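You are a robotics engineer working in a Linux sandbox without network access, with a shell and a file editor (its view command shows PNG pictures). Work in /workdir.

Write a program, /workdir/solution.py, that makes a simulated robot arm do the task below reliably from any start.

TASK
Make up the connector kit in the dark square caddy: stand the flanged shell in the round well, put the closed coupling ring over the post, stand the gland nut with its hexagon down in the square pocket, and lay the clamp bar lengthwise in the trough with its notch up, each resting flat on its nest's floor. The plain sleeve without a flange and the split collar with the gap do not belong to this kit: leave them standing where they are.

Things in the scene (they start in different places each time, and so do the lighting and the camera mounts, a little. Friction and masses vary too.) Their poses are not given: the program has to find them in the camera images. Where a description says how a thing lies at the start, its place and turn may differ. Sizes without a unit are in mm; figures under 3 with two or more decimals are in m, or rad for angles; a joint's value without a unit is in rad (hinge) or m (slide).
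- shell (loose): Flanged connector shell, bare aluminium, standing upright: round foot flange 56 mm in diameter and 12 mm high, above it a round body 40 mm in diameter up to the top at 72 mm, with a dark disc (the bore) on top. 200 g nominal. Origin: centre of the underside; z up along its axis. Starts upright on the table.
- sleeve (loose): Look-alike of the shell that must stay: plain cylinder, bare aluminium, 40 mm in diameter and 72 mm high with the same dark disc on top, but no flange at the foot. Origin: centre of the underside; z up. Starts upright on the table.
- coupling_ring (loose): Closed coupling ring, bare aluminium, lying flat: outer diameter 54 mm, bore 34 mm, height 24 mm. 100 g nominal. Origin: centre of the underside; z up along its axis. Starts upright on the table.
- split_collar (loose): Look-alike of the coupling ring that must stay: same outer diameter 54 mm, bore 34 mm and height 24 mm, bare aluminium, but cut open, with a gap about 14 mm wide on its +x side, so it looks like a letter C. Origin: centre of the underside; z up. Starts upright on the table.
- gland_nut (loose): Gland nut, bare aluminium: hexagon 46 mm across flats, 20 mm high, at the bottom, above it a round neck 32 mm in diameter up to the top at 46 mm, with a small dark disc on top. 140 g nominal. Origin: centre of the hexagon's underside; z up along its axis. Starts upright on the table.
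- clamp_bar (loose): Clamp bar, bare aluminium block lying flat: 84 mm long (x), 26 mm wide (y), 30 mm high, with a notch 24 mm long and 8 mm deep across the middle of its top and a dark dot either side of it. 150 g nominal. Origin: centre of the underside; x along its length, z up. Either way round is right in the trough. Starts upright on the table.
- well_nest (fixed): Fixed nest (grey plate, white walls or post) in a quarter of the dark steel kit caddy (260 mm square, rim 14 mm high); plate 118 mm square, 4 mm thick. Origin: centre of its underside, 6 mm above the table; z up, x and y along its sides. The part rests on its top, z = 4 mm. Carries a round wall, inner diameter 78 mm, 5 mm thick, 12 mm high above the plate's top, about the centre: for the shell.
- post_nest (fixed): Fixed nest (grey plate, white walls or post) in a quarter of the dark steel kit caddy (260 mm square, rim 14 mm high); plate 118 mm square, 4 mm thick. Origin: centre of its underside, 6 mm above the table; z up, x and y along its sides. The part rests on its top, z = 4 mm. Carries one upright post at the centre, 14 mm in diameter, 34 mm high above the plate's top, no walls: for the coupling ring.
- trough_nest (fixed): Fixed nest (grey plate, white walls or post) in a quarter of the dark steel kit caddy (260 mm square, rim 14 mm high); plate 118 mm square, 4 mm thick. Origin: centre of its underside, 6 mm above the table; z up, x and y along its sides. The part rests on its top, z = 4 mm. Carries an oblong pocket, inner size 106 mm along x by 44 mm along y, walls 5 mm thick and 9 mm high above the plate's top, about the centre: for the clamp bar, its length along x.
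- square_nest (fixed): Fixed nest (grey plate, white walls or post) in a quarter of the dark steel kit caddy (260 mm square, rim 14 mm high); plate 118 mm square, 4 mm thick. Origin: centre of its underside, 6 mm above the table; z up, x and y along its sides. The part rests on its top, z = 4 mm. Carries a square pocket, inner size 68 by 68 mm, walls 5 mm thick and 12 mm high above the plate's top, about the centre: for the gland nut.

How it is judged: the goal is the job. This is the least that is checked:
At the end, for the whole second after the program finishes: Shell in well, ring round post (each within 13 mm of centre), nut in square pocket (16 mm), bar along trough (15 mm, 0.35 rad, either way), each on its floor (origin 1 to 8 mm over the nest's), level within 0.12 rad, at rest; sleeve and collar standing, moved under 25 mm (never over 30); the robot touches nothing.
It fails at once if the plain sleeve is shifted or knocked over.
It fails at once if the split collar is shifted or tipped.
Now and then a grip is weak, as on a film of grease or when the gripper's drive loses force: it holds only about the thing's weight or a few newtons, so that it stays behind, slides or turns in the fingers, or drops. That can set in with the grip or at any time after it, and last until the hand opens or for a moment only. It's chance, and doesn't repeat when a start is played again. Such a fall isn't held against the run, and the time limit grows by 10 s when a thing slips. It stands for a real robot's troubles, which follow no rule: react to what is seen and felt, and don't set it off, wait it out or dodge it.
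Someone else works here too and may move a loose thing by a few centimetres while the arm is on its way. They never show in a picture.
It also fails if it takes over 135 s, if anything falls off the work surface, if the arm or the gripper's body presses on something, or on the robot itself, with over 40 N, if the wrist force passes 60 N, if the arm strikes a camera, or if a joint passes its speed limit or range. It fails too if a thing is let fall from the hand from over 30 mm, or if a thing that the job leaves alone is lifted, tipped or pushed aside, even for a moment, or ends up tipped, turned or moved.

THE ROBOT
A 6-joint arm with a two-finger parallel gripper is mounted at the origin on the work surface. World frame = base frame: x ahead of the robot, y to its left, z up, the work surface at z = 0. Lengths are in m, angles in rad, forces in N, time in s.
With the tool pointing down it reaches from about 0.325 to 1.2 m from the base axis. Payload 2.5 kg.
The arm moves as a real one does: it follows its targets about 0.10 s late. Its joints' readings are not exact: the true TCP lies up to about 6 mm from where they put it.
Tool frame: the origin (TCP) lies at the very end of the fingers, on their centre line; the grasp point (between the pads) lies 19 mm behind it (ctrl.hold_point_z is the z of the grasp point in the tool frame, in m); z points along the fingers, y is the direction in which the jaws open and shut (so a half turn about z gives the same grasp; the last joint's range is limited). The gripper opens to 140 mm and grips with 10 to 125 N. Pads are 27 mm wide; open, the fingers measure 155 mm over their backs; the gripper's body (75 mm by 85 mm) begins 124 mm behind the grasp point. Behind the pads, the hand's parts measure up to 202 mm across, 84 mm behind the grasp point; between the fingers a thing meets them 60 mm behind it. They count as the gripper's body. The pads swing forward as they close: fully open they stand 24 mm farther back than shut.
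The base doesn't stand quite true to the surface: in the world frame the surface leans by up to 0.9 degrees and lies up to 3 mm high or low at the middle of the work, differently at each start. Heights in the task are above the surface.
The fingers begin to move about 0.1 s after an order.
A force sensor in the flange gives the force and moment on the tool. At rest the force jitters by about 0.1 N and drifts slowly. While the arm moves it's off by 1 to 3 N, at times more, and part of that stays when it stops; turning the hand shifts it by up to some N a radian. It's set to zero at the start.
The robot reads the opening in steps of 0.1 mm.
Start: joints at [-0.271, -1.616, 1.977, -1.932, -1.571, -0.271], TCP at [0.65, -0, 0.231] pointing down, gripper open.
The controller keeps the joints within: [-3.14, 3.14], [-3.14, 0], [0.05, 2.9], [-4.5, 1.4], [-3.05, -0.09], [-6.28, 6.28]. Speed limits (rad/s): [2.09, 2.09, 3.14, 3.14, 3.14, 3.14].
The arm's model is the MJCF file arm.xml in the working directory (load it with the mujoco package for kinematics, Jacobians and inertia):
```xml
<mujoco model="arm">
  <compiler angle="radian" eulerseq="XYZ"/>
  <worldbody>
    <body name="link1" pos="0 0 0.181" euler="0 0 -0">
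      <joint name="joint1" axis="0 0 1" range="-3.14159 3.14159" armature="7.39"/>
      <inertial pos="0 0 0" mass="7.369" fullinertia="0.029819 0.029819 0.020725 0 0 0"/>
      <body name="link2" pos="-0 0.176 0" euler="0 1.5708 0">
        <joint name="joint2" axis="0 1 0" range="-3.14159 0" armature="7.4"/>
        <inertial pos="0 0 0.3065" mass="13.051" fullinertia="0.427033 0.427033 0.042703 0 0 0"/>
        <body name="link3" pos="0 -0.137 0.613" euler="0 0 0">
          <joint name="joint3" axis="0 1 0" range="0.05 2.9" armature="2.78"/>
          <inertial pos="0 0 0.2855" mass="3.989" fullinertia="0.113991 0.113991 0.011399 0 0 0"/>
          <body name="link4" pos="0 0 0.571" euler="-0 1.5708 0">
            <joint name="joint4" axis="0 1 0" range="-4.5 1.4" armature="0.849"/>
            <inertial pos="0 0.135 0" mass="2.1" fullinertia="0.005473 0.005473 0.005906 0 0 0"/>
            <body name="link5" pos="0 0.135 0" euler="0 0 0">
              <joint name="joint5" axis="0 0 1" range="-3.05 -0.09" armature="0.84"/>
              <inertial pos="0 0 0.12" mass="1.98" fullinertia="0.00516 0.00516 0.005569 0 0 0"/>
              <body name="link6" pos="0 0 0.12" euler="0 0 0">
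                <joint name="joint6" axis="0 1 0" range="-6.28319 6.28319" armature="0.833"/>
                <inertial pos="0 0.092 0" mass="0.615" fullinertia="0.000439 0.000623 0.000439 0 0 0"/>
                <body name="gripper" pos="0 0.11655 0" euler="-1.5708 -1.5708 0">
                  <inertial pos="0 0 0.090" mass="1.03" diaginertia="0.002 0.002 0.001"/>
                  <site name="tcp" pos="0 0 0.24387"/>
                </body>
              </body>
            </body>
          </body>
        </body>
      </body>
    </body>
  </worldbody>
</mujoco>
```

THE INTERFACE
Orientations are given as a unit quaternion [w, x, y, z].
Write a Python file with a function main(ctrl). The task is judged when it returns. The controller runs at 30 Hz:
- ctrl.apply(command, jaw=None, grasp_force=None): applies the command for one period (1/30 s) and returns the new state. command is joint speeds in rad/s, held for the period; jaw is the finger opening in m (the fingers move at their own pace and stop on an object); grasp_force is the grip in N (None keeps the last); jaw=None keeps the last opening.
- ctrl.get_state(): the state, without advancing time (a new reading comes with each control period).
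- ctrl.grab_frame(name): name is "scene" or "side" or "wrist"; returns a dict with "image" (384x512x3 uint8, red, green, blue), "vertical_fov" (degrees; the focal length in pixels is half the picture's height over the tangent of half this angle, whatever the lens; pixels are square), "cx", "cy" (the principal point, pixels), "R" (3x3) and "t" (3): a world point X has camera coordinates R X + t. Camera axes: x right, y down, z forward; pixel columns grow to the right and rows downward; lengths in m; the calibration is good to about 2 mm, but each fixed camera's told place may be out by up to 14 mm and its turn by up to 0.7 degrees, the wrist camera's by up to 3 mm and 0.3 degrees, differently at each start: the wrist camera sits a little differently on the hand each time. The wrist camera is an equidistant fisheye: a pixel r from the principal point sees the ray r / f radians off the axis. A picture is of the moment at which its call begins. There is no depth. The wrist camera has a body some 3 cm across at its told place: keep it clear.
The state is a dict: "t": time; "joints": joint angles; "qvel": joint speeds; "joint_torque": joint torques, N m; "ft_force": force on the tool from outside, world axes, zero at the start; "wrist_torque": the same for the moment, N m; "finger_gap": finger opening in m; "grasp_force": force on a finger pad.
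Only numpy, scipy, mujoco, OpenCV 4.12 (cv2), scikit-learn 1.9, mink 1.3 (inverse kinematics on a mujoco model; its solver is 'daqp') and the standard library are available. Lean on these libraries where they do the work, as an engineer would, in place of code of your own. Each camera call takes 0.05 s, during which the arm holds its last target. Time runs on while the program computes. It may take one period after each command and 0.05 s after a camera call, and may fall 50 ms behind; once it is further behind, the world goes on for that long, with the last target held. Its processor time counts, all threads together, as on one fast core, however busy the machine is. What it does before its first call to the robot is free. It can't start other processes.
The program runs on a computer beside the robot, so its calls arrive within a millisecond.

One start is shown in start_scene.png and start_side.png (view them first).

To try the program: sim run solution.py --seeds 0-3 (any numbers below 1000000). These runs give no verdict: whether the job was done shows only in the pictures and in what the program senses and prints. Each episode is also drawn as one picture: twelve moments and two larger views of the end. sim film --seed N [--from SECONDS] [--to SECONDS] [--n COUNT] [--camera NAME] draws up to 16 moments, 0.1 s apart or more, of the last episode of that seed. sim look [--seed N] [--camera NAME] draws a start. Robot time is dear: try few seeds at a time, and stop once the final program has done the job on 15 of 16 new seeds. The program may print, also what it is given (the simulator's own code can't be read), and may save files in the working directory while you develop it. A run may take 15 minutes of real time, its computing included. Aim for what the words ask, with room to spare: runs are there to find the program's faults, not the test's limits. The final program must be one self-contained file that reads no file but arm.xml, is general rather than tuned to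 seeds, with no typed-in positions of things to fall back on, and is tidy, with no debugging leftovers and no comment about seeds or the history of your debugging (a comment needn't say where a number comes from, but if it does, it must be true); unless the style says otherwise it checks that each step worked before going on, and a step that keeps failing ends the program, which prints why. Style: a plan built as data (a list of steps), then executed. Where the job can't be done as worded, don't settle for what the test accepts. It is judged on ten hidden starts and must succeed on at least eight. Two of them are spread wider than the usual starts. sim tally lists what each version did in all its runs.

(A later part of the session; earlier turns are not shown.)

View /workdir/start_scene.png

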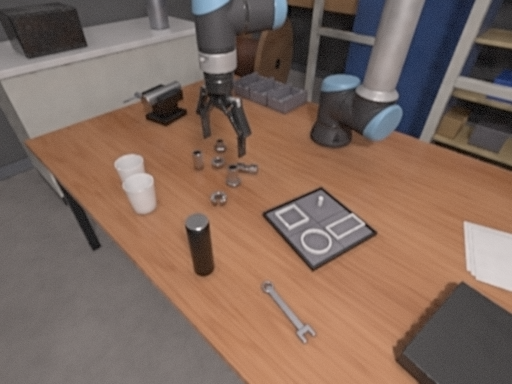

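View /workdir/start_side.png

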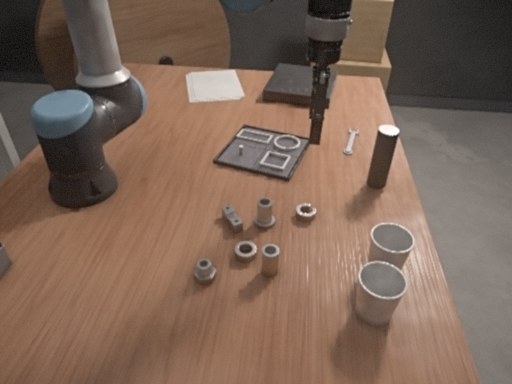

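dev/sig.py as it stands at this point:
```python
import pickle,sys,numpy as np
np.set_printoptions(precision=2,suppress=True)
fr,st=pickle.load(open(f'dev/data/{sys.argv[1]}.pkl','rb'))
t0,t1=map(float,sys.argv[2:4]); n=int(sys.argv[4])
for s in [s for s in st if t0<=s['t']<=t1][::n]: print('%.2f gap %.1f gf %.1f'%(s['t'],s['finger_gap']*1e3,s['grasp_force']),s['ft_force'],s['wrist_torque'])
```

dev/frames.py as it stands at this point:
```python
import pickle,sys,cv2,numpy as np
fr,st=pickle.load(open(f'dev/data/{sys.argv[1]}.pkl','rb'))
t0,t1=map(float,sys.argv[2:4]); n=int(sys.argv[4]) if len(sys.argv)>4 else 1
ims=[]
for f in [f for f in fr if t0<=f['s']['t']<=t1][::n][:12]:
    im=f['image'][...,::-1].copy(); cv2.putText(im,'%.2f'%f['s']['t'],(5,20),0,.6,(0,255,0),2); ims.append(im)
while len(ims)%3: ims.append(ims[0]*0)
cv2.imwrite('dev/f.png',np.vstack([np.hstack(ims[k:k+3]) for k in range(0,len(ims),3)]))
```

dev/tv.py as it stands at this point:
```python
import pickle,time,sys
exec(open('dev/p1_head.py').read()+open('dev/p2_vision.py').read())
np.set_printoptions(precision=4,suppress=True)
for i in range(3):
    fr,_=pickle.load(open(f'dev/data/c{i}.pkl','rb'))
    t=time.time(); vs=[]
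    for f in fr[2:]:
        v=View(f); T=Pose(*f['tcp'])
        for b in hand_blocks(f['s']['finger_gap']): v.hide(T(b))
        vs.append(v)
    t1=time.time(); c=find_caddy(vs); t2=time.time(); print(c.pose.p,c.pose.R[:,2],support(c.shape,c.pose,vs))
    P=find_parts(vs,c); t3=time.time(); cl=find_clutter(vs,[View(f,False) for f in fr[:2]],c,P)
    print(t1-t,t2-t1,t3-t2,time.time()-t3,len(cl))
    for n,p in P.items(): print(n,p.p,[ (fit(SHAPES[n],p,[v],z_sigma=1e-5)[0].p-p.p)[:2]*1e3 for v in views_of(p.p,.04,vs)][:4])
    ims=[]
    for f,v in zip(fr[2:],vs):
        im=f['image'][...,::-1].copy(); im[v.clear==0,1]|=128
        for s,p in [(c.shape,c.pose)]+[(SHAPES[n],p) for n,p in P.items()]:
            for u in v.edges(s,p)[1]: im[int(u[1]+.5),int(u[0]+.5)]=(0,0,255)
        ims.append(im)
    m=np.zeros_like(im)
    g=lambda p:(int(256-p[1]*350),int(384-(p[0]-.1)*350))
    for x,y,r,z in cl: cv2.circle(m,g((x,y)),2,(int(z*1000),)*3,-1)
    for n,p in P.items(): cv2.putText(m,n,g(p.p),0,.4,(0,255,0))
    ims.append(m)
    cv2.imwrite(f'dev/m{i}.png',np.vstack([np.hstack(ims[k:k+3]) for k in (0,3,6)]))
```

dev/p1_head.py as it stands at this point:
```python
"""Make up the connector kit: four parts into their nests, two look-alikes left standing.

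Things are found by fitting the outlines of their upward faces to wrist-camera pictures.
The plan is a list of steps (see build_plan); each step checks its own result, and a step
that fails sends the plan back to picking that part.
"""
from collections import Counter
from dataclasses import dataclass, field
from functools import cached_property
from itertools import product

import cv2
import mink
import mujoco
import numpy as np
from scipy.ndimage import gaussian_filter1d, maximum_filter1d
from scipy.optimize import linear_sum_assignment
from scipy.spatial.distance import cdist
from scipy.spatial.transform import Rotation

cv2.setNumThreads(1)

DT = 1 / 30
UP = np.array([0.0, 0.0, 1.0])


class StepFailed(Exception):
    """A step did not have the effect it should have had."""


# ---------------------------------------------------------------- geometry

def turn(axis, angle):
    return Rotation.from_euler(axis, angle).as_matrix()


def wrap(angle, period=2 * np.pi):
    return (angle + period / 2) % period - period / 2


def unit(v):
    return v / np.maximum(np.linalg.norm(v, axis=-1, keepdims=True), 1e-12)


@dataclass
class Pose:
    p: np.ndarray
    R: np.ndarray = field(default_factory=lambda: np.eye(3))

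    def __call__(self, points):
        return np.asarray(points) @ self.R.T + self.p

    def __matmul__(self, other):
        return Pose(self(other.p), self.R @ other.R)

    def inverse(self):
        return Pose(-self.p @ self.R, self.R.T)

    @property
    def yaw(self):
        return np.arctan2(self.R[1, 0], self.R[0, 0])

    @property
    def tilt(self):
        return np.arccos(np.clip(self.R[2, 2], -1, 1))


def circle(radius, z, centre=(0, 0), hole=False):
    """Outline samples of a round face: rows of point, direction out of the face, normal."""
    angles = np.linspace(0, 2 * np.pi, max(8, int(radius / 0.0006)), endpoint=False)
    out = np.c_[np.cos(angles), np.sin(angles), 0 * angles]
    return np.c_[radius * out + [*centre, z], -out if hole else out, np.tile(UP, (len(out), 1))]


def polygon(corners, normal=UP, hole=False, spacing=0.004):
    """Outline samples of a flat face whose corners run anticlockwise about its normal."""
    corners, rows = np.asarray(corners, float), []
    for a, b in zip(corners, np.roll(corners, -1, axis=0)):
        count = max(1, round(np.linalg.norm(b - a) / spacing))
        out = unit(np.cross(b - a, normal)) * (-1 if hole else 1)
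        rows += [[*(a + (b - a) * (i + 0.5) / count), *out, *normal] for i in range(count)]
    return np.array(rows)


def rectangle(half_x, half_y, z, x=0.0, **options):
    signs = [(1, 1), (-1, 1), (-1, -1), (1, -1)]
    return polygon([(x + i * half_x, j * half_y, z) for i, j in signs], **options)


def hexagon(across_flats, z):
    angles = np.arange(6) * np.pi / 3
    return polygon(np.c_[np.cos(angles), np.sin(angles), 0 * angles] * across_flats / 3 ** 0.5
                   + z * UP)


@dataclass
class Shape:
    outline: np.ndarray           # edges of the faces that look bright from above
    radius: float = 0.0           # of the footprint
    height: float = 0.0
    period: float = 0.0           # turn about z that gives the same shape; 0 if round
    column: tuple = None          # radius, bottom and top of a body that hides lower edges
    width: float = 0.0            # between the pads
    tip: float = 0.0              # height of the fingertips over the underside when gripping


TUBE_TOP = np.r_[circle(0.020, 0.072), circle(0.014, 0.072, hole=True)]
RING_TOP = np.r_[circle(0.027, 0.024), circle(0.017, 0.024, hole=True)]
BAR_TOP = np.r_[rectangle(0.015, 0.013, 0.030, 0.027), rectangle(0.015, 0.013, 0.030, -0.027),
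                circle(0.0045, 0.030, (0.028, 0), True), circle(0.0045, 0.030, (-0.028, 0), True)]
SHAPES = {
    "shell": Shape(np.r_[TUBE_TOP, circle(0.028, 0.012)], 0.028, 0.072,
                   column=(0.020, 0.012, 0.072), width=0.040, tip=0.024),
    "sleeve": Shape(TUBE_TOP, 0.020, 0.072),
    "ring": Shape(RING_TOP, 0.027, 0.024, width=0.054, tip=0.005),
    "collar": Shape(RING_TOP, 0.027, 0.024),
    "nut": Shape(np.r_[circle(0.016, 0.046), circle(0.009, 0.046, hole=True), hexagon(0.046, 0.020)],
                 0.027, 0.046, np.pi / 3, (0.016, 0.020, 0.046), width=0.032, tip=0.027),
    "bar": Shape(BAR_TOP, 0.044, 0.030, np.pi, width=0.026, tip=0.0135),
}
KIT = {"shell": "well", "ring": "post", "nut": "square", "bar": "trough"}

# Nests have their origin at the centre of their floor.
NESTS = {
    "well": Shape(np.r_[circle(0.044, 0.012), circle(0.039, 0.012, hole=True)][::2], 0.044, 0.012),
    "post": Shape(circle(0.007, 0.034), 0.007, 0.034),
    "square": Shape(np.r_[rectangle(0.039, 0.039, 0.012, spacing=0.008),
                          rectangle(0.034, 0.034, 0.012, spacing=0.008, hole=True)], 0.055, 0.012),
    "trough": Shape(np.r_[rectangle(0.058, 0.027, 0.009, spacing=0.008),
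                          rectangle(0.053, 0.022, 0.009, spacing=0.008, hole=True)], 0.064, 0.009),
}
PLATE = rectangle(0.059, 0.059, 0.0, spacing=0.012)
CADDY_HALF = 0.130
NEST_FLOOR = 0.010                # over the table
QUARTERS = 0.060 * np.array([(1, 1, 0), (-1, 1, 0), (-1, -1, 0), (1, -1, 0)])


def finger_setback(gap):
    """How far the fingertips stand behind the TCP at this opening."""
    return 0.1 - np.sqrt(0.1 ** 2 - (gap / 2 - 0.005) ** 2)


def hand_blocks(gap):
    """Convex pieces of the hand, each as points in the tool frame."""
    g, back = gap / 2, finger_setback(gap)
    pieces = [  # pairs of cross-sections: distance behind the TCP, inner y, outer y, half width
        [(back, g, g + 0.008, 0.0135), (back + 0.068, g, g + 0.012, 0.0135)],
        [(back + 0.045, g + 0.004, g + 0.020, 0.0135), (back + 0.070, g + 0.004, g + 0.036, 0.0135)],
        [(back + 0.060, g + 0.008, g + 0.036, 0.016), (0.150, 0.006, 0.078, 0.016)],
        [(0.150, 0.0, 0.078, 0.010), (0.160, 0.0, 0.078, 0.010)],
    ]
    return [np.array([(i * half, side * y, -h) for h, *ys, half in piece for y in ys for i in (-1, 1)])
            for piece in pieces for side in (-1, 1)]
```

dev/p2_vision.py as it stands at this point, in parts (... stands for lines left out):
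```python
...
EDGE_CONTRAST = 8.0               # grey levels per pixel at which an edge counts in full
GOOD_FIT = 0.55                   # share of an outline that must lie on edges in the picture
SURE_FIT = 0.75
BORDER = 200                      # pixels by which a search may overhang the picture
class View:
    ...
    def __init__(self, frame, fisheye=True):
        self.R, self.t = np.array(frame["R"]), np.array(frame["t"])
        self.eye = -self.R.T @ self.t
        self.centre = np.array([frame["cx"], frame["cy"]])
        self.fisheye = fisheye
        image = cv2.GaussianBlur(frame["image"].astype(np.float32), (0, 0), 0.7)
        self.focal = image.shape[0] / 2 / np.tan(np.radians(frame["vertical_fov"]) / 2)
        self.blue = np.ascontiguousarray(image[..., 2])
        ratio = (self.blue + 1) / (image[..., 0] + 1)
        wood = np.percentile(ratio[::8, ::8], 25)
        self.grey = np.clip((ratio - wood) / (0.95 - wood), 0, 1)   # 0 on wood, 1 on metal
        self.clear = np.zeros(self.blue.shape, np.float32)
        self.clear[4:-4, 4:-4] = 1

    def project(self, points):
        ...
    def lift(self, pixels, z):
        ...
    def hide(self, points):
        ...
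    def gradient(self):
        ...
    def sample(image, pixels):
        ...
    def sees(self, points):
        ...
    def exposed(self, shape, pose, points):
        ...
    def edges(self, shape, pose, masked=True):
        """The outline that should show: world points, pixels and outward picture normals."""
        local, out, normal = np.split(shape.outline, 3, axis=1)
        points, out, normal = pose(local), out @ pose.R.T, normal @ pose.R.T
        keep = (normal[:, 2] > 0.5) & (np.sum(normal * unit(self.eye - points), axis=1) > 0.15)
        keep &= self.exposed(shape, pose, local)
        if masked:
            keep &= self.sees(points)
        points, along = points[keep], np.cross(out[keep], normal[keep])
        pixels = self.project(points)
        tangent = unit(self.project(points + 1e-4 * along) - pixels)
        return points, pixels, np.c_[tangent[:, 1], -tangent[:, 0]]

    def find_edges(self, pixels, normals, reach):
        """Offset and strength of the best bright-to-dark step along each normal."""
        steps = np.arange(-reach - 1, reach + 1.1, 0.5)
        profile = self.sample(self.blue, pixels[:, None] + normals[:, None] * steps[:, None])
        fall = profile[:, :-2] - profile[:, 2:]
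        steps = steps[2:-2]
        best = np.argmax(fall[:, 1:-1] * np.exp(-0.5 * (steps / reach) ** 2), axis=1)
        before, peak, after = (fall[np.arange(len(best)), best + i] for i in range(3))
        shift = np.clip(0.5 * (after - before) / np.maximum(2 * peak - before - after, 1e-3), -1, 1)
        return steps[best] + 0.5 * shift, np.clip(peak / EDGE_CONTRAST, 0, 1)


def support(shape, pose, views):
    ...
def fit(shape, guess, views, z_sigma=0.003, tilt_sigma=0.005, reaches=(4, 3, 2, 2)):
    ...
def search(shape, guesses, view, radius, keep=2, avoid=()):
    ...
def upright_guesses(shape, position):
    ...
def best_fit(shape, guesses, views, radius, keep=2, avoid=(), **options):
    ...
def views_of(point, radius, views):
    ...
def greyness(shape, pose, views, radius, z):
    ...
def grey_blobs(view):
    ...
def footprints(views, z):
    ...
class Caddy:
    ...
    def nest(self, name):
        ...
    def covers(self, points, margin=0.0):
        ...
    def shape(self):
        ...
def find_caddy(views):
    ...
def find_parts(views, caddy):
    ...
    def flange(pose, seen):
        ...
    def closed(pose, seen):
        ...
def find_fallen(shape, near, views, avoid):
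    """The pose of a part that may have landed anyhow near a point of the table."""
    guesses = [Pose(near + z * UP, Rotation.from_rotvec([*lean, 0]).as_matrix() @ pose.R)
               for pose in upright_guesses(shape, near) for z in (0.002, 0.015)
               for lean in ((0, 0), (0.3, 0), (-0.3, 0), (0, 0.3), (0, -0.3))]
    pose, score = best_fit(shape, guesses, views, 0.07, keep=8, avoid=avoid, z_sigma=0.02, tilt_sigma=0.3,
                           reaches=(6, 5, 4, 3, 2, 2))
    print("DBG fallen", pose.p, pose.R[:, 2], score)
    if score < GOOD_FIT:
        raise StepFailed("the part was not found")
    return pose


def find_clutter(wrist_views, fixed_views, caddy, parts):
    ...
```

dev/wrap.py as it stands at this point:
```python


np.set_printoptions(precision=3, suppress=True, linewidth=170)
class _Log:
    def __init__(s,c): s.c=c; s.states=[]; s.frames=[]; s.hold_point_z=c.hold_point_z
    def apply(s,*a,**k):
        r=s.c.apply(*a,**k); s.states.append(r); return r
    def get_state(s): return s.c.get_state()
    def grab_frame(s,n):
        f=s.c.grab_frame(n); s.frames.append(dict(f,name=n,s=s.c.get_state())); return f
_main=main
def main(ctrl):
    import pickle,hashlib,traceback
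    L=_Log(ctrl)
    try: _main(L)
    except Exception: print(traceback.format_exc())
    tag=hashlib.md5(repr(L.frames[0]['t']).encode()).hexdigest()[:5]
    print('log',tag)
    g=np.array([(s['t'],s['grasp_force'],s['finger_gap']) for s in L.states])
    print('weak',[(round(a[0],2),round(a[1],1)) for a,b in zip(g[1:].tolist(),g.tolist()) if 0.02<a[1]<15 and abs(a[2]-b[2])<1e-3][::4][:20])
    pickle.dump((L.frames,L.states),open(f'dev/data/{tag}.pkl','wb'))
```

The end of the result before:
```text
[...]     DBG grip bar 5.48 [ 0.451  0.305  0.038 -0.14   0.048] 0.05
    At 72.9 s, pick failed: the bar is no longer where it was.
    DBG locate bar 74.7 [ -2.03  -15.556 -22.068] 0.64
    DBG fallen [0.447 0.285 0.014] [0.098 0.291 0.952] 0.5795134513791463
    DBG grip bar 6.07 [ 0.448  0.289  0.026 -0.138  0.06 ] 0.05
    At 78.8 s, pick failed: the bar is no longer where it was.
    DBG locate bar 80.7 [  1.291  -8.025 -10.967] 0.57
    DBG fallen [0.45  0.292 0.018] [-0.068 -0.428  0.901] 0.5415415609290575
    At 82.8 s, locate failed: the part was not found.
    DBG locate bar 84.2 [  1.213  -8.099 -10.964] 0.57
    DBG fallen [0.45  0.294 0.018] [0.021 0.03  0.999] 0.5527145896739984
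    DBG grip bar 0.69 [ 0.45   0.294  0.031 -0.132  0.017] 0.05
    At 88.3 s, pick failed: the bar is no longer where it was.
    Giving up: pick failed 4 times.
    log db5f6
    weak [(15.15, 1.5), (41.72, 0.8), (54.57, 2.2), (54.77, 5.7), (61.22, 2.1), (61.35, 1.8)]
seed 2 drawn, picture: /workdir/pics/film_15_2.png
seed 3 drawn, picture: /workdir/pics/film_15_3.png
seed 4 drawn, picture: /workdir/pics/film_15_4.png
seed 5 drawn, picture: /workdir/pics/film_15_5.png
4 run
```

```bash
cd /workdir; python dev/sig.py 1ccf2 20.6 22 1; python - <<'EOF'
import pickle,numpy as np
np.set_printoptions(precision=1,suppress=True)
for t in ('6c22a','db5f6'):
    fr,st=pickle.load(open(f'dev/data/{t}.pkl','rb'))
    print([(round(s['t'],2),s['ft_force']) for s in st if np.linalg.norm(s['ft_force'])>25])
EOF
python dev/frames.py db5f6 66 90 1
```

View /workdir/dev/f.png

```text
20.62 gap 50.0 gf 0.0 [-0.1   2.48  0.17] [ 0.06  0.02 -0.04]
20.65 gap 50.0 gf 0.0 [-0.29  2.71  0.35] [ 0.06  0.02 -0.03]
20.68 gap 50.0 gf 0.0 [-0.53  2.49  0.42] [ 0.07  0.02 -0.03]
20.72 gap 50.0 gf 0.0 [-0.19  2.44  0.49] [ 0.06  0.01 -0.03]
20.75 gap 50.0 gf 0.0 [-0.35  2.72  0.39] [ 0.07  0.02 -0.03]
20.78 gap 50.0 gf 0.0 [-0.42  2.59  0.46] [ 0.07  0.01 -0.04]
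20.82 gap 50.0 gf 0.0 [-0.49  2.38  0.65] [ 0.05  0.02 -0.03]
20.85 gap 50.0 gf 0.0 [-0.42  2.27  0.8 ] [ 0.05  0.02 -0.03]
20.88 gap 50.0 gf 0.0 [-0.5   2.79  0.54] [ 0.07  0.02 -0.03]
20.92 gap 50.0 gf 0.0 [-0.93  2.56  0.16] [ 0.07  0.03 -0.03]
20.95 gap 50.0 gf 0.0 [-0.92  2.99  0.3 ] [ 0.07  0.03 -0.03]
20.98 gap 50.0 gf 0.0 [-0.46  2.86  0.38] [ 0.07  0.01 -0.03]
21.02 gap 50.0 gf 0.0 [-0.81  2.93  0.15] [ 0.07  0.02 -0.04]
21.05 gap 50.0 gf 0.0 [-0.75  2.8   0.11] [ 0.07  0.03 -0.03]
21.08 gap 50.0 gf 0.0 [-0.98  3.13  0.43] [ 0.07  0.04 -0.03]
21.12 gap 50.0 gf 0.0 [-0.94  3.    0.51] [ 0.08  0.03 -0.04]
21.15 gap 50.0 gf 0.0 [-1.07  2.87  1.13] [ 0.07  0.04 -0.04]
21.18 gap 50.0 gf 0.0 [-0.65  3.03  0.67] [ 0.07  0.03 -0.04]
21.22 gap 50.0 gf 0.0 [-0.3   2.7   0.53] [ 0.06  0.02 -0.03]
21.25 gap 50.0 gf 0.0 [-0.64  2.76  0.93] [ 0.07  0.02 -0.03]
21.28 gap 50.0 gf 0.0 [-0.42  3.09  0.44] [ 0.06  0.02 -0.03]
21.32 gap 50.0 gf 0.0 [-0.24  2.82  0.83] [ 0.06  0.03 -0.02]
21.35 gap 50.0 gf 12.9 [-6.98 12.5  26.21] [ 2.98  2.95 -0.36]
21.38 gap 50.0 gf 22.4 [-10.84  21.19  44.82] [ 5.7   4.74 -0.62]
21.42 gap 50.0 gf 18.0 [-8.63 20.95 36.12] [ 5.78  3.73 -0.58]
21.45 gap 50.0 gf 9.6 [-4.86 13.78 19.64] [ 3.55  2.05 -0.36]
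21.48 gap 50.0 gf 6.0 [-3.64 10.33 12.51] [ 2.3   1.4  -0.24]
21.52 gap 50.0 gf 5.0 [-3.09  8.7  10.41] [ 1.86  1.18 -0.21]
21.55 gap 50.0 gf 4.8 [-2.88  8.43  9.97] [ 1.75  1.13 -0.19]
21.58 gap 50.0 gf 3.9 [-2.77  7.8   8.07] [ 1.52  0.87 -0.17]
21.62 gap 50.0 gf 0.2 [-0.11  3.67  0.04] [ 0.23 -0.06 -0.04]
21.65 gap 50.0 gf 0.0 [-0.1   3.34 -0.06] [ 0.08  0.01 -0.04]
21.68 gap 50.0 gf 0.0 [-0.65  3.72  0.73] [ 0.14  0.07 -0.03]
21.72 gap 50.0 gf 0.0 [-0.09  2.76  2.1 ] [ 0.02 -0.02 -0.04]
21.75 gap 50.0 gf 0.0 [-0.59  2.96  0.55] [ 0.05  0.01 -0.03]
21.78 gap 50.0 gf 0.0 [-0.43  3.    0.2 ] [ 0.07  0.02 -0.04]
21.82 gap 50.0 gf 0.0 [-0.32  3.03  0.22] [ 0.08  0.02 -0.03]
21.85 gap 50.0 gf 0.0 [-0.6   3.13  0.35] [ 0.07  0.01 -0.03]
21.88 gap 50.0 gf 0.0 [-0.45  2.74  0.49] [ 0.06  0.02 -0.03]
21.92 gap 50.0 gf 0.0 [-0.34  2.95  0.44] [ 0.07  0.01 -0.03]
21.95 gap 50.0 gf 0.0 [-0.63  2.91  0.49] [ 0.07  0.01 -0.04]
21.98 gap 50.0 gf 0.0 [-0.28  3.17  0.51] [ 0.07  0.   -0.03]
[(11.97, array([-15.8,   3.8,  42.8])), (12.0, array([-15.2,   4. ,  36.1])), (37.78, array([-10.8,   6.2,  30.8])), (37.82, array([-23.1,  13.3,  60. ])), (37.85, array([-22. ,  11.4,  50.2])), (37.88, array([-13. ,   5.7,  26.4])), (44.42, array([-14.4,   8.3,  37.5])), (44.46, array([-25.9,  14.4,  64.3])), (44.49, array([-24.3,  12.3,  53.3])), (44.52, array([-15. ,   6.3,  29.1])), (50.98, array([-15.3,   9. ,  40.8])), (51.01, array([-26.9,  15.2,  66.7])), (51.04, array([-25. ,  13.4,  55.6])), (51.08, array([-15.8,   7.6,  30.6])), (57.58, array([-15.9,   9.8,  42.6])), (57.62, array([-16.4,   8.6,  35.8])), (87.88, array([-17.4,  -2.1,  62.9])), (87.92, array([-22.4,  -0.4,  77.5])), (87.95, array([-8.8,  0.6, 38.8]))]
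[(15.22, array([ -8.9, -26.6,  44.5])), (15.25, array([ -7.1, -13.3,  54. ])), (15.28, array([-2.7, -0.4, 43.8])), (15.32, array([-3.7, -9.1, 51.7])), (15.35, array([-2.4, -6.7, 50.7])), (15.38, array([-2.6,  2.1, 35.2])), (15.42, array([-1.1,  4.1, 36.5])), (15.45, array([-0.8,  4.7, 36.7])), (15.48, array([-1. ,  5.1, 35.8])), (15.52, array([-0.9,  4.3, 33. ])), (15.55, array([ 0.1,  3.5, 28.5])), (54.6, array([-8.1,  2.7, 25.4])), (54.63, array([-14.6,   7.9,  41.8])), (54.67, array([-15.8,   6.4,  34.9])), (61.25, array([-7.7,  2.6, 25.6]))]
```

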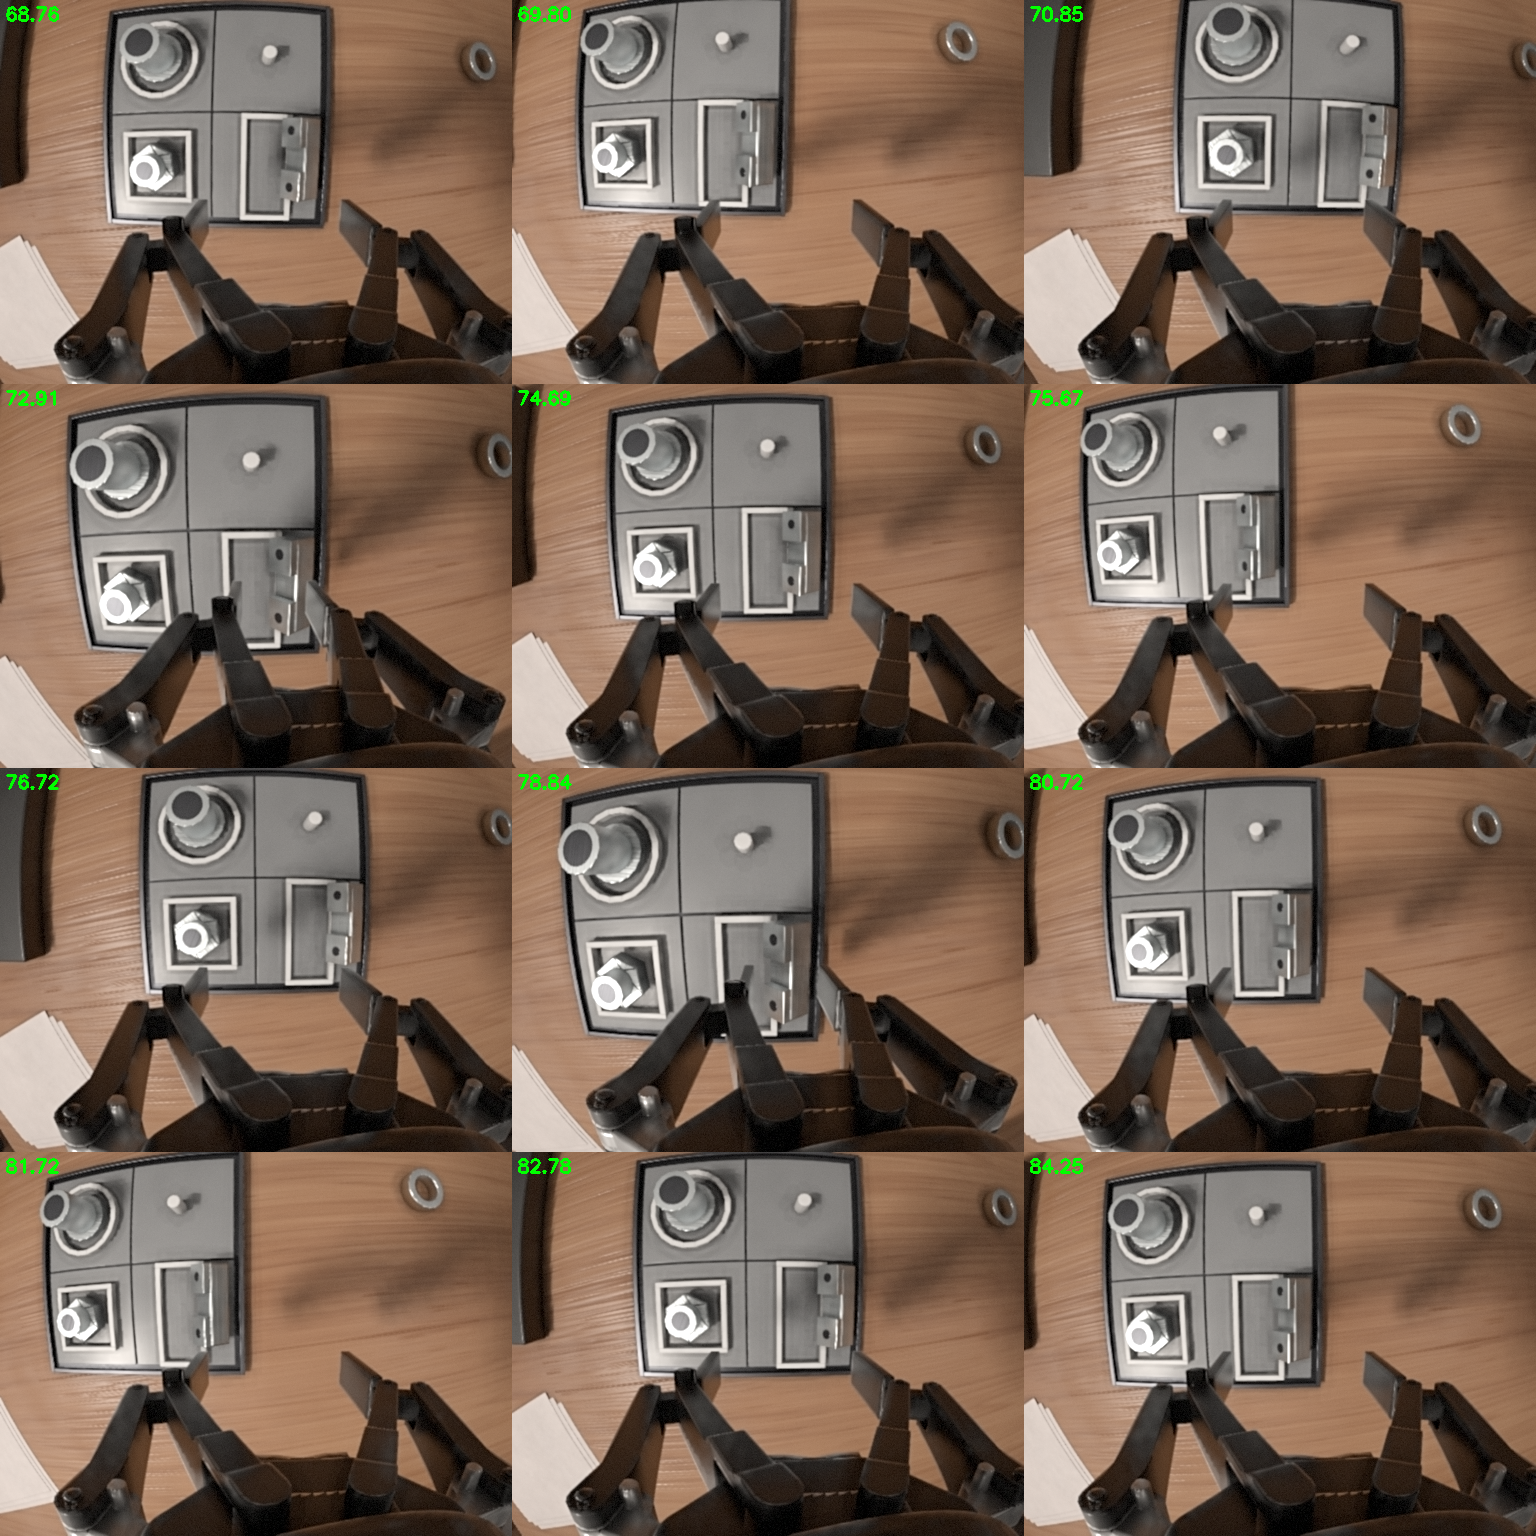

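```bash
cd /workdir; grep -A8 "DBG tip 5.73" dev/out.txt; python dev/sig.py 1ccf2 12.6 15.2 2; python dev/frames.py 1ccf2 11 18; cp dev/data/db5f6.pkl dev/data/dropA.pkl; cp dev/data/6c22a.pkl dev/data/dropB.pkl; cp dev/data/1ccf2.pkl dev/data/slipC.pkl
```

View /workdir/dev/f.png

```text
    DBG tip 5.7345498540283275
    DBG rival 0.75 0.87 [-5.408 -0.362 -1.332]
    DBG held bar 14.1 [-5.466  0.34  17.416] [ 0.186  0.003 -0.982] 0.87 0.024497
    At 14.1 s, pick failed: the bar slipped in the fingers.
    DBG locate bar 17.7 [ 4.04  -3.541 -1.698] 0.91
    DBG grip bar 0.53 [ 0.356 -0.416  0.017 -0.746  0.001] 0.05
    DBG near [-0.427  0.093  0.3  ] 0.8
    DBG near [-0.532 -0.163  0.352] 0.8
    DBG tip 5.680633398293043
12.62 gap 50.0 gf 0.0 [-0.34  3.29  0.01] [ 0.07  0.02 -0.03]
12.69 gap 50.0 gf 0.0 [ 0.15  3.23 -0.12] [ 0.06  0.02 -0.03]
12.76 gap 50.0 gf 0.0 [-0.51  3.07 -0.02] [ 0.06  0.   -0.03]
12.82 gap 50.0 gf 0.0 [ 0.    3.03 -0.05] [ 0.07  0.   -0.03]
12.89 gap 50.0 gf 0.0 [-0.1   3.24  0.16] [ 0.08  0.   -0.02]
12.96 gap 50.0 gf 0.0 [-0.65  2.8   0.09] [ 0.07  0.02 -0.03]
13.03 gap 50.0 gf 0.0 [-0.48  2.82  0.13] [ 0.06  0.01 -0.03]
13.09 gap 36.0 gf 0.0 [-0.55  2.84 -0.18] [ 0.06  0.02 -0.02]
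13.16 gap 24.5 gf 24.9 [ 0.36  3.26 -0.69] [ 0.23 -0.07 -0.04]
13.22 gap 24.5 gf 25.6 [-0.27  2.75  2.56] [ 0.06  0.02 -0.04]
13.34 gap 24.5 gf 25.6 [-0.34  3.04  2.82] [ 0.08  0.   -0.04]
13.41 gap 24.5 gf 25.4 [0.03 2.62 0.72] [-0.1  -0.07 -0.04]
13.47 gap 24.5 gf 25.2 [-0.14  3.17 -1.93] [ 0.09  0.01 -0.04]
13.54 gap 24.5 gf 25.2 [-0.09  2.89 -2.86] [ 0.07  0.   -0.02]
13.61 gap 24.5 gf 25.2 [-0.04  3.47 -2.79] [ 0.08  0.01 -0.05]
13.68 gap 24.5 gf 25.2 [-1.02  3.97 -1.48] [ 0.08  0.01 -0.04]
13.74 gap 24.5 gf 25.2 [-0.3   2.32 -1.42] [ 0.06  0.01 -0.04]
13.81 gap 24.5 gf 25.3 [ 0.13  2.36 -1.65] [ 0.05 -0.01 -0.04]
13.88 gap 24.5 gf 25.2 [-0.11  2.88 -1.9 ] [ 0.07 -0.   -0.04]
13.94 gap 24.5 gf 25.2 [ 0.05  2.68 -1.78] [ 0.07 -0.01 -0.03]
14.01 gap 24.5 gf 25.2 [ 0.06  3.09 -1.59] [ 0.07 -0.01 -0.03]
14.12 gap 24.5 gf 25.2 [-0.18  2.97 -1.79] [ 0.06 -0.01 -0.03]
14.19 gap 24.5 gf 25.2 [ 0.27  2.99 -1.51] [ 0.07 -0.01 -0.03]
14.26 gap 24.5 gf 25.2 [ 0.1   3.15 -1.77] [ 0.07  0.01 -0.03]
14.32 gap 24.5 gf 25.2 [-0.41  2.8  -1.84] [ 0.07  0.01 -0.03]
14.39 gap 24.5 gf 25.2 [-0.29  3.05 -1.56] [ 0.07  0.01 -0.03]
14.46 gap 24.5 gf 25.2 [-0.14  2.42 -0.93] [ 0.08  0.   -0.03]
14.53 gap 24.5 gf 25.2 [-0.01  2.89 -0.78] [ 0.08  0.   -0.04]
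14.59 gap 24.5 gf 25.2 [-0.4   2.47 -0.94] [ 0.06  0.01 -0.03]
14.66 gap 24.5 gf 25.2 [ 0.11  2.94 -0.88] [ 0.07  0.01 -0.03]
14.72 gap 24.5 gf 25.2 [-0.23  2.96 -1.58] [ 0.06  0.01 -0.03]
14.79 gap 24.5 gf 25.2 [-0.19  2.47 -1.36] [ 0.06  0.01 -0.02]
14.86 gap 24.5 gf 25.2 [-0.21  2.77 -1.36] [ 0.08  0.01 -0.04]
14.93 gap 24.5 gf 25.2 [ 0.13  2.65 -1.38] [ 0.05  0.   -0.03]
14.99 gap 24.5 gf 25.2 [-0.38  2.75 -1.35] [ 0.05  0.01 -0.03]
15.06 gap 24.5 gf 25.2 [-0.39  2.25 -1.41] [ 0.05  0.02 -0.03]
15.12 gap 24.5 gf 25.2 [ 0.15  2.61 -1.56] [ 0.05  0.   -0.03]
15.19 gap 24.5 gf 25.8 [-0.75  4.62  7.18] [ 0.55  0.24 -0.02]
```

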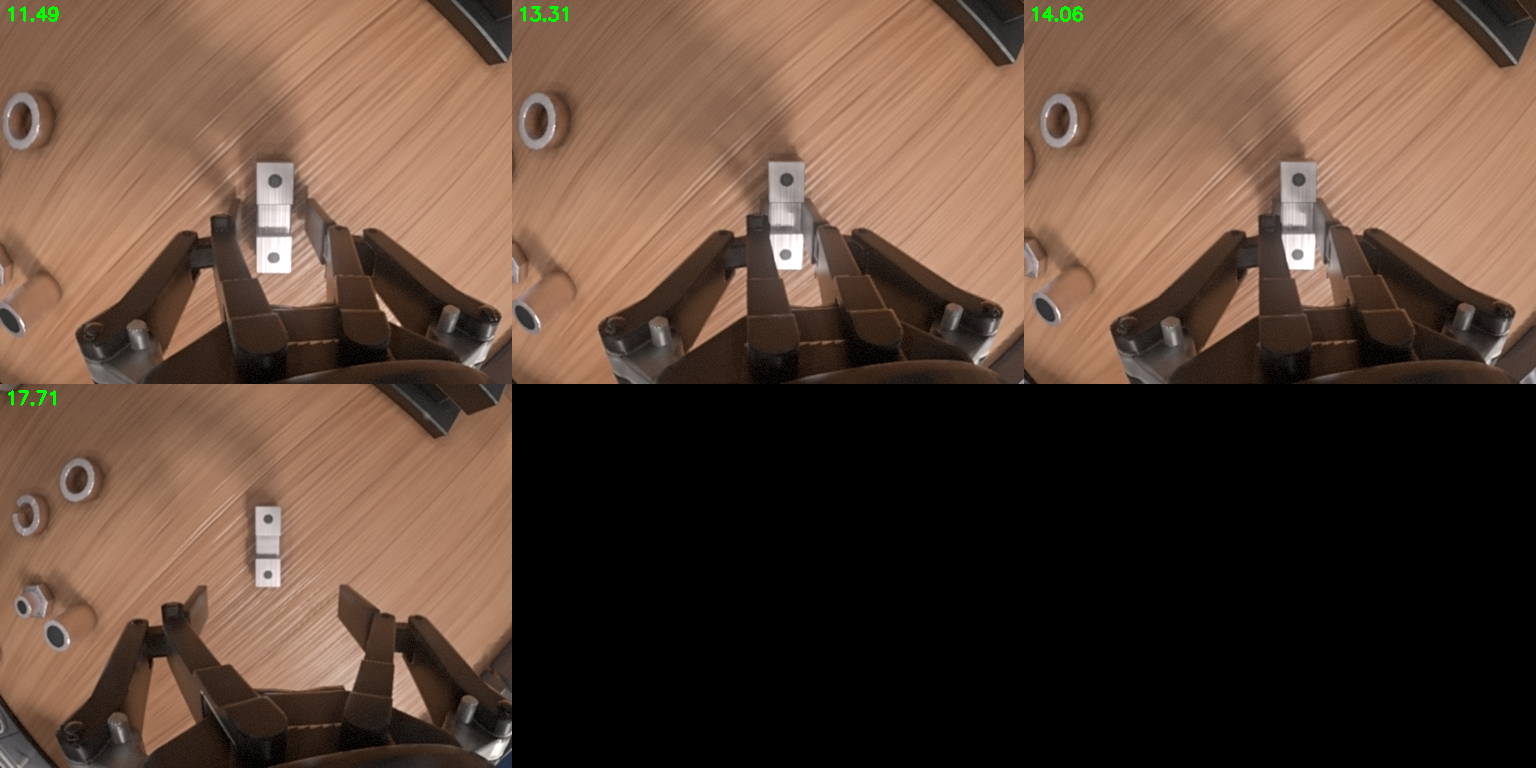

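```bash
cd /workdir; cat > dev/ed.py <<'EOF'
class F:
    def __init__(s,n): s.n='/workdir/dev/'+n; s.s=open(s.n).read()
    def sub(s,a,b):
        assert s.s.count(a)==1,(s.s.count(a),a); s.s=s.s.replace(a,b)
    def span(s,a,b,t):
        i=s.s.index(a); j=s.s.index(b,i); s.s=s.s[:i]+t+s.s[j:]
    def __enter__(s): return s
    def __exit__(s,e,*a):
        if e is None: open(s.n,'w').write(s.s)
EOF
cd dev; python - <<'EOF'
from ed import F
with F('p1_head.py') as f:
    f.sub("max(8, int(radius / 0.0006))","max(18, int(radius / 0.0006))")
    f.span("BAR_TOP =","SHAPES =",'''BAR_SIDE = np.array([(-42, -13, 0), (42, -13, 0), (42, -13, 30), (12, -13, 30), (12, -13, 22),
                     (-12, -13, 22), (-12, -13, 30), (-42, -13, 30)]) / 1000
BAR_FACES = np.r_[rectangle(0.015, 0.013, 0.030, 0.027), rectangle(0.015, 0.013, 0.030, -0.027),
                  circle(0.0045, 0.030, (0.028, 0), True), circle(0.0045, 0.030, (-0.028, 0), True),
                  polygon(BAR_SIDE, (0, -1, 0)), polygon(BAR_SIDE * [-1, -1, 1], (0, 1, 0))]
''')
    f.sub("Shape(BAR_TOP,","Shape(BAR_FACES,")
with F('p2_vision.py') as f:
    f.sub("        self.fisheye = fisheye\n","        self.fisheye = fisheye\n        self.either_way = False   # whether a face may also be darker than what lies behind it\n")
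    f.sub("        steps = steps[2:-2]\n","        if self.either_way:\n            fall = np.maximum(fall, -0.7 * fall)\n        steps = steps[2:-2]\n")
    f.sub("keep = (normal[:, 2] > 0.5) &","keep = (normal[:, 2] > 0.35) &")
    f.span("    guesses = [Pose(near + z","    print(\"DBG fallen",'''    if shape.period == np.pi:
        leans = [turn("yx", (pitch, roll)) for pitch in (0,) for roll in np.arange(-1.5, 1.6, 0.3)]
    else:
        leans = [np.eye(3)] + [turn("zyz", (-a, tilt, a)) for tilt in (0.3, 0.6) for a in np.arange(8) * np.pi / 4]
    middle = shape.height / 2 * UP
    guesses = [Pose(near + middle + 0.015 * UP, pose.R @ lean) @ Pose(-middle)
               for pose in upright_guesses(shape, near) for lean in leans]
    for view in views:
        view.either_way = EW
    fits=[fit(shape,p,views, z_sigma=0.02, tilt_sigma=0.3, reaches=(6, 5, 4, 3, 2, 2)) for p in search(shape,guesses,views[0],0.07,KEEP,avoid)]
    fits.sort(key=lambda f:-f[1])
    for p,sc in fits[:5]: print('   ',p(middle),p.R[:,2],round(sc,2))
    pose,score=fits[0]
''')
EOF
cd ..; cat > dev/tf.py <<'EOF'
import pickle,time,sys
exec(open('dev/p1_head.py').read()+open('dev/p2_vision.py').read())
np.set_printoptions(precision=3,suppress=True)
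m=mujoco.MjModel.from_xml_path('arm.xml'); d=mujoco.MjData(m)
def mk(f):
    d.qpos[:]=f['s']['joints']; mujoco.mj_kinematics(m,d); T=Pose(d.site_xpos[0].copy(),d.site_xmat[0].reshape(3,3).copy()); v=View(f)
    for b in hand_blocks(f['s']['finger_gap']): v.hide(T(b))
    return v
KEEP=16
cases=[('dropA',68.7,'bar',(.45,.31)),('dropA',74.6,'bar',(.45,.3)),('dropA',80.6,'bar',(.45,.29)),('dropA',17.8,'nut',(.45,.33)),('dropB',65.1,'bar',(.58,.37)),('dropB',19.1,'ring',(.46,.39))]
rows=[]
for EW in (False,True):
  ims=[]
  for tag,t,n,xy in cases:
    fr=[f for f in pickle.load(open(f'dev/data/{tag}.pkl','rb'))[0] if f['s']['t']>=t][:3]; vs=[mk(f) for f in fr]
    t0=time.time(); print(EW,tag,t,n)
    try: p=find_fallen(SHAPES[n],np.r_[xy,0],vs,[])
    except StepFailed: ims.append(np.zeros((256,256,3),np.uint8)); continue
    print(time.time()-t0)
    c=vs[0].project(p.p); im=cv2.resize(cv2.getRectSubPix(fr[0]['image'][...,::-1].copy(),(128,128),tuple(c)),None,fx=2,fy=2)
    for u in vs[0].edges(SHAPES[n],p)[1]: q=((u-c)*2+128).astype(int); im[q[1],q[0]]=(0,0,255)
    ims.append(im)
  rows.append(np.hstack(ims))
cv2.imwrite('dev/f.png',np.vstack(rows))
EOF
OMP_NUM_THREADS=1 python dev/tf.py
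```

View /workdir/dev/f.png

```text
False dropA 68.7 bar
    [0.449 0.287 0.035] [0.109 0.765 0.635] 0.67
    [0.449 0.287 0.035] [0.11  0.76  0.641] 0.67
    [0.449 0.286 0.034] [0.097 0.772 0.628] 0.66
    [0.448 0.286 0.034] [0.108 0.754 0.647] 0.66
    [0.451 0.304 0.037] [ 0.004 -0.315  0.949] 0.6
DBG fallen [0.447 0.275 0.025] [0.109 0.765 0.635] 0.6705812726639253
1.1812009811401367
False dropA 74.6 bar
    [0.449 0.286 0.035] [0.116 0.767 0.631] 0.67
    [0.449 0.286 0.035] [0.116 0.761 0.639] 0.67
    [0.45  0.3   0.027] [ 0.014 -0.271  0.963] 0.53
    [0.427 0.282 0.029] [-0.29  -0.896 -0.336] 0.47
    [0.449 0.289 0.027] [0.066 0.466 0.883] 0.47
DBG fallen [0.447 0.275 0.025] [0.116 0.767 0.631] 0.6708372244376489
1.2212674617767334
False dropA 80.6 bar
    [0.449 0.286 0.035] [0.114 0.786 0.607] 0.65
    [0.449 0.286 0.035] [0.113 0.78  0.616] 0.64
    [0.449 0.286 0.035] [0.112 0.767 0.632] 0.64
    [0.448 0.279 0.026] [-0.108 -0.885 -0.452] 0.49
    [0.481 0.302 0.014] [-0.983  0.181  0.014] 0.47
DBG fallen [0.447 0.274 0.026] [0.114 0.786 0.607] 0.6463886077874456
1.2057037353515625
False dropA 17.8 nut
    [0.451 0.316 0.043] [0.017 0.233 0.972] 0.76
    [0.451 0.316 0.043] [0.019 0.234 0.972] 0.75
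    [0.451 0.316 0.043] [0.018 0.235 0.972] 0.75
    [0.451 0.316 0.043] [0.02  0.234 0.972] 0.75
    [0.451 0.316 0.043] [0.015 0.234 0.972] 0.75
DBG fallen [0.45  0.311 0.021] [0.017 0.233 0.972] 0.7553061882892966
0.6987221240997314
False dropB 65.1 bar
    [0.569 0.332 0.027] [0.093 0.166 0.982] 0.61
    [0.569 0.332 0.027] [0.099 0.184 0.978] 0.6
    [0.569 0.331 0.027] [0.125 0.2   0.972] 0.6
    [0.57  0.334 0.028] [0.041 0.035 0.999] 0.6
    [0.571 0.335 0.028] [ 0.031 -0.024  0.999] 0.6
DBG fallen [0.568 0.33  0.012] [0.093 0.166 0.982] 0.6074987647300337
1.2354588508605957
False dropB 19.1 ring
    [0.452 0.356 0.025] [-0.077 -0.023  0.997] 0.88
    [0.452 0.356 0.024] [-0.028 -0.042  0.999] 0.88
    [0.452 0.356 0.025] [-0.048 -0.031  0.998] 0.88
    [0.451 0.356 0.024] [-0.015 -0.043  0.999] 0.88
    [0.452 0.356 0.025] [-0.054 -0.025  0.998] 0.88
DBG fallen [0.453 0.356 0.013] [-0.077 -0.023  0.997] 0.8784462175556716
0.27837157249450684
True dropA 68.7 bar
    [0.448 0.286 0.035] [0.11  0.734 0.671] 0.79
    [0.448 0.286 0.035] [0.112 0.735 0.669] 0.79
    [0.448 0.286 0.035] [0.106 0.731 0.674] 0.79
    [0.449 0.286 0.035] [0.098 0.735 0.671] 0.79
    [0.451 0.304 0.036] [ 0.002 -0.324  0.946] 0.61
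DBG fallen [0.447 0.275 0.025] [0.11  0.734 0.671] 0.7939336405993372
1.1922335624694824
True dropA 74.6 bar
    [0.449 0.286 0.035] [0.111 0.734 0.67 ] 0.81
    [0.449 0.286 0.035] [0.108 0.73  0.675] 0.81
    [0.449 0.299 0.025] [ 0.039 -0.239  0.97 ] 0.6
    [0.449 0.289 0.028] [0.08  0.456 0.887] 0.56
    [0.427 0.287 0.029] [-0.283 -0.728 -0.624] 0.56
DBG fallen [0.447 0.275 0.025] [0.111 0.734 0.67 ] 0.8068055601132053
1.215059518814087
True dropA 80.6 bar
    [0.449 0.286 0.036] [0.116 0.734 0.669] 0.76
    [0.449 0.286 0.036] [0.109 0.728 0.676] 0.76
    [0.449 0.286 0.036] [0.115 0.747 0.655] 0.74
    [0.447 0.28  0.024] [-0.092 -0.855 -0.511] 0.56
    [0.426 0.282 0.025] [-0.201 -0.893 -0.402] 0.51
DBG fallen [0.447 0.275 0.026] [0.116 0.734 0.669] 0.7586999259559267
0.9829103946685791
True dropA 17.8 nut
    [0.451 0.316 0.043] [0.026 0.237 0.971] 0.77
    [0.451 0.316 0.043] [0.021 0.233 0.972] 0.77
    [0.451 0.316 0.043] [0.019 0.235 0.972] 0.77
    [0.451 0.316 0.043] [0.017 0.235 0.972] 0.77
    [0.451 0.316 0.043] [0.019 0.235 0.972] 0.77
DBG fallen [0.45  0.311 0.021] [0.026 0.237 0.971] 0.7705730762873607
0.6379156112670898
True dropB 65.1 bar
    [0.572 0.337 0.03 ] [-0.027 -0.185  0.982] 0.66
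    [0.572 0.338 0.032] [-0.027 -0.201  0.979] 0.65
    [0.569 0.331 0.028] [0.13  0.21  0.969] 0.62
    [0.569 0.332 0.027] [0.106 0.188 0.977] 0.61
    [0.569 0.332 0.027] [0.101 0.156 0.983] 0.61
DBG fallen [0.572 0.34  0.015] [-0.027 -0.185  0.982] 0.6646875319408966
1.2437171936035156
True dropB 19.1 ring
    [0.452 0.356 0.025] [-0.064 -0.022  0.998] 0.88
    [0.452 0.356 0.025] [-0.086 -0.006  0.996] 0.88
    [0.452 0.356 0.025] [-0.052 -0.025  0.998] 0.88
    [0.452 0.356 0.025] [-0.063 -0.019  0.998] 0.88
    [0.452 0.356 0.025] [-0.038 -0.035  0.999] 0.88
DBG fallen [0.453 0.356 0.013] [-0.064 -0.022  0.998] 0.882964139135464
0.2703402042388916
```

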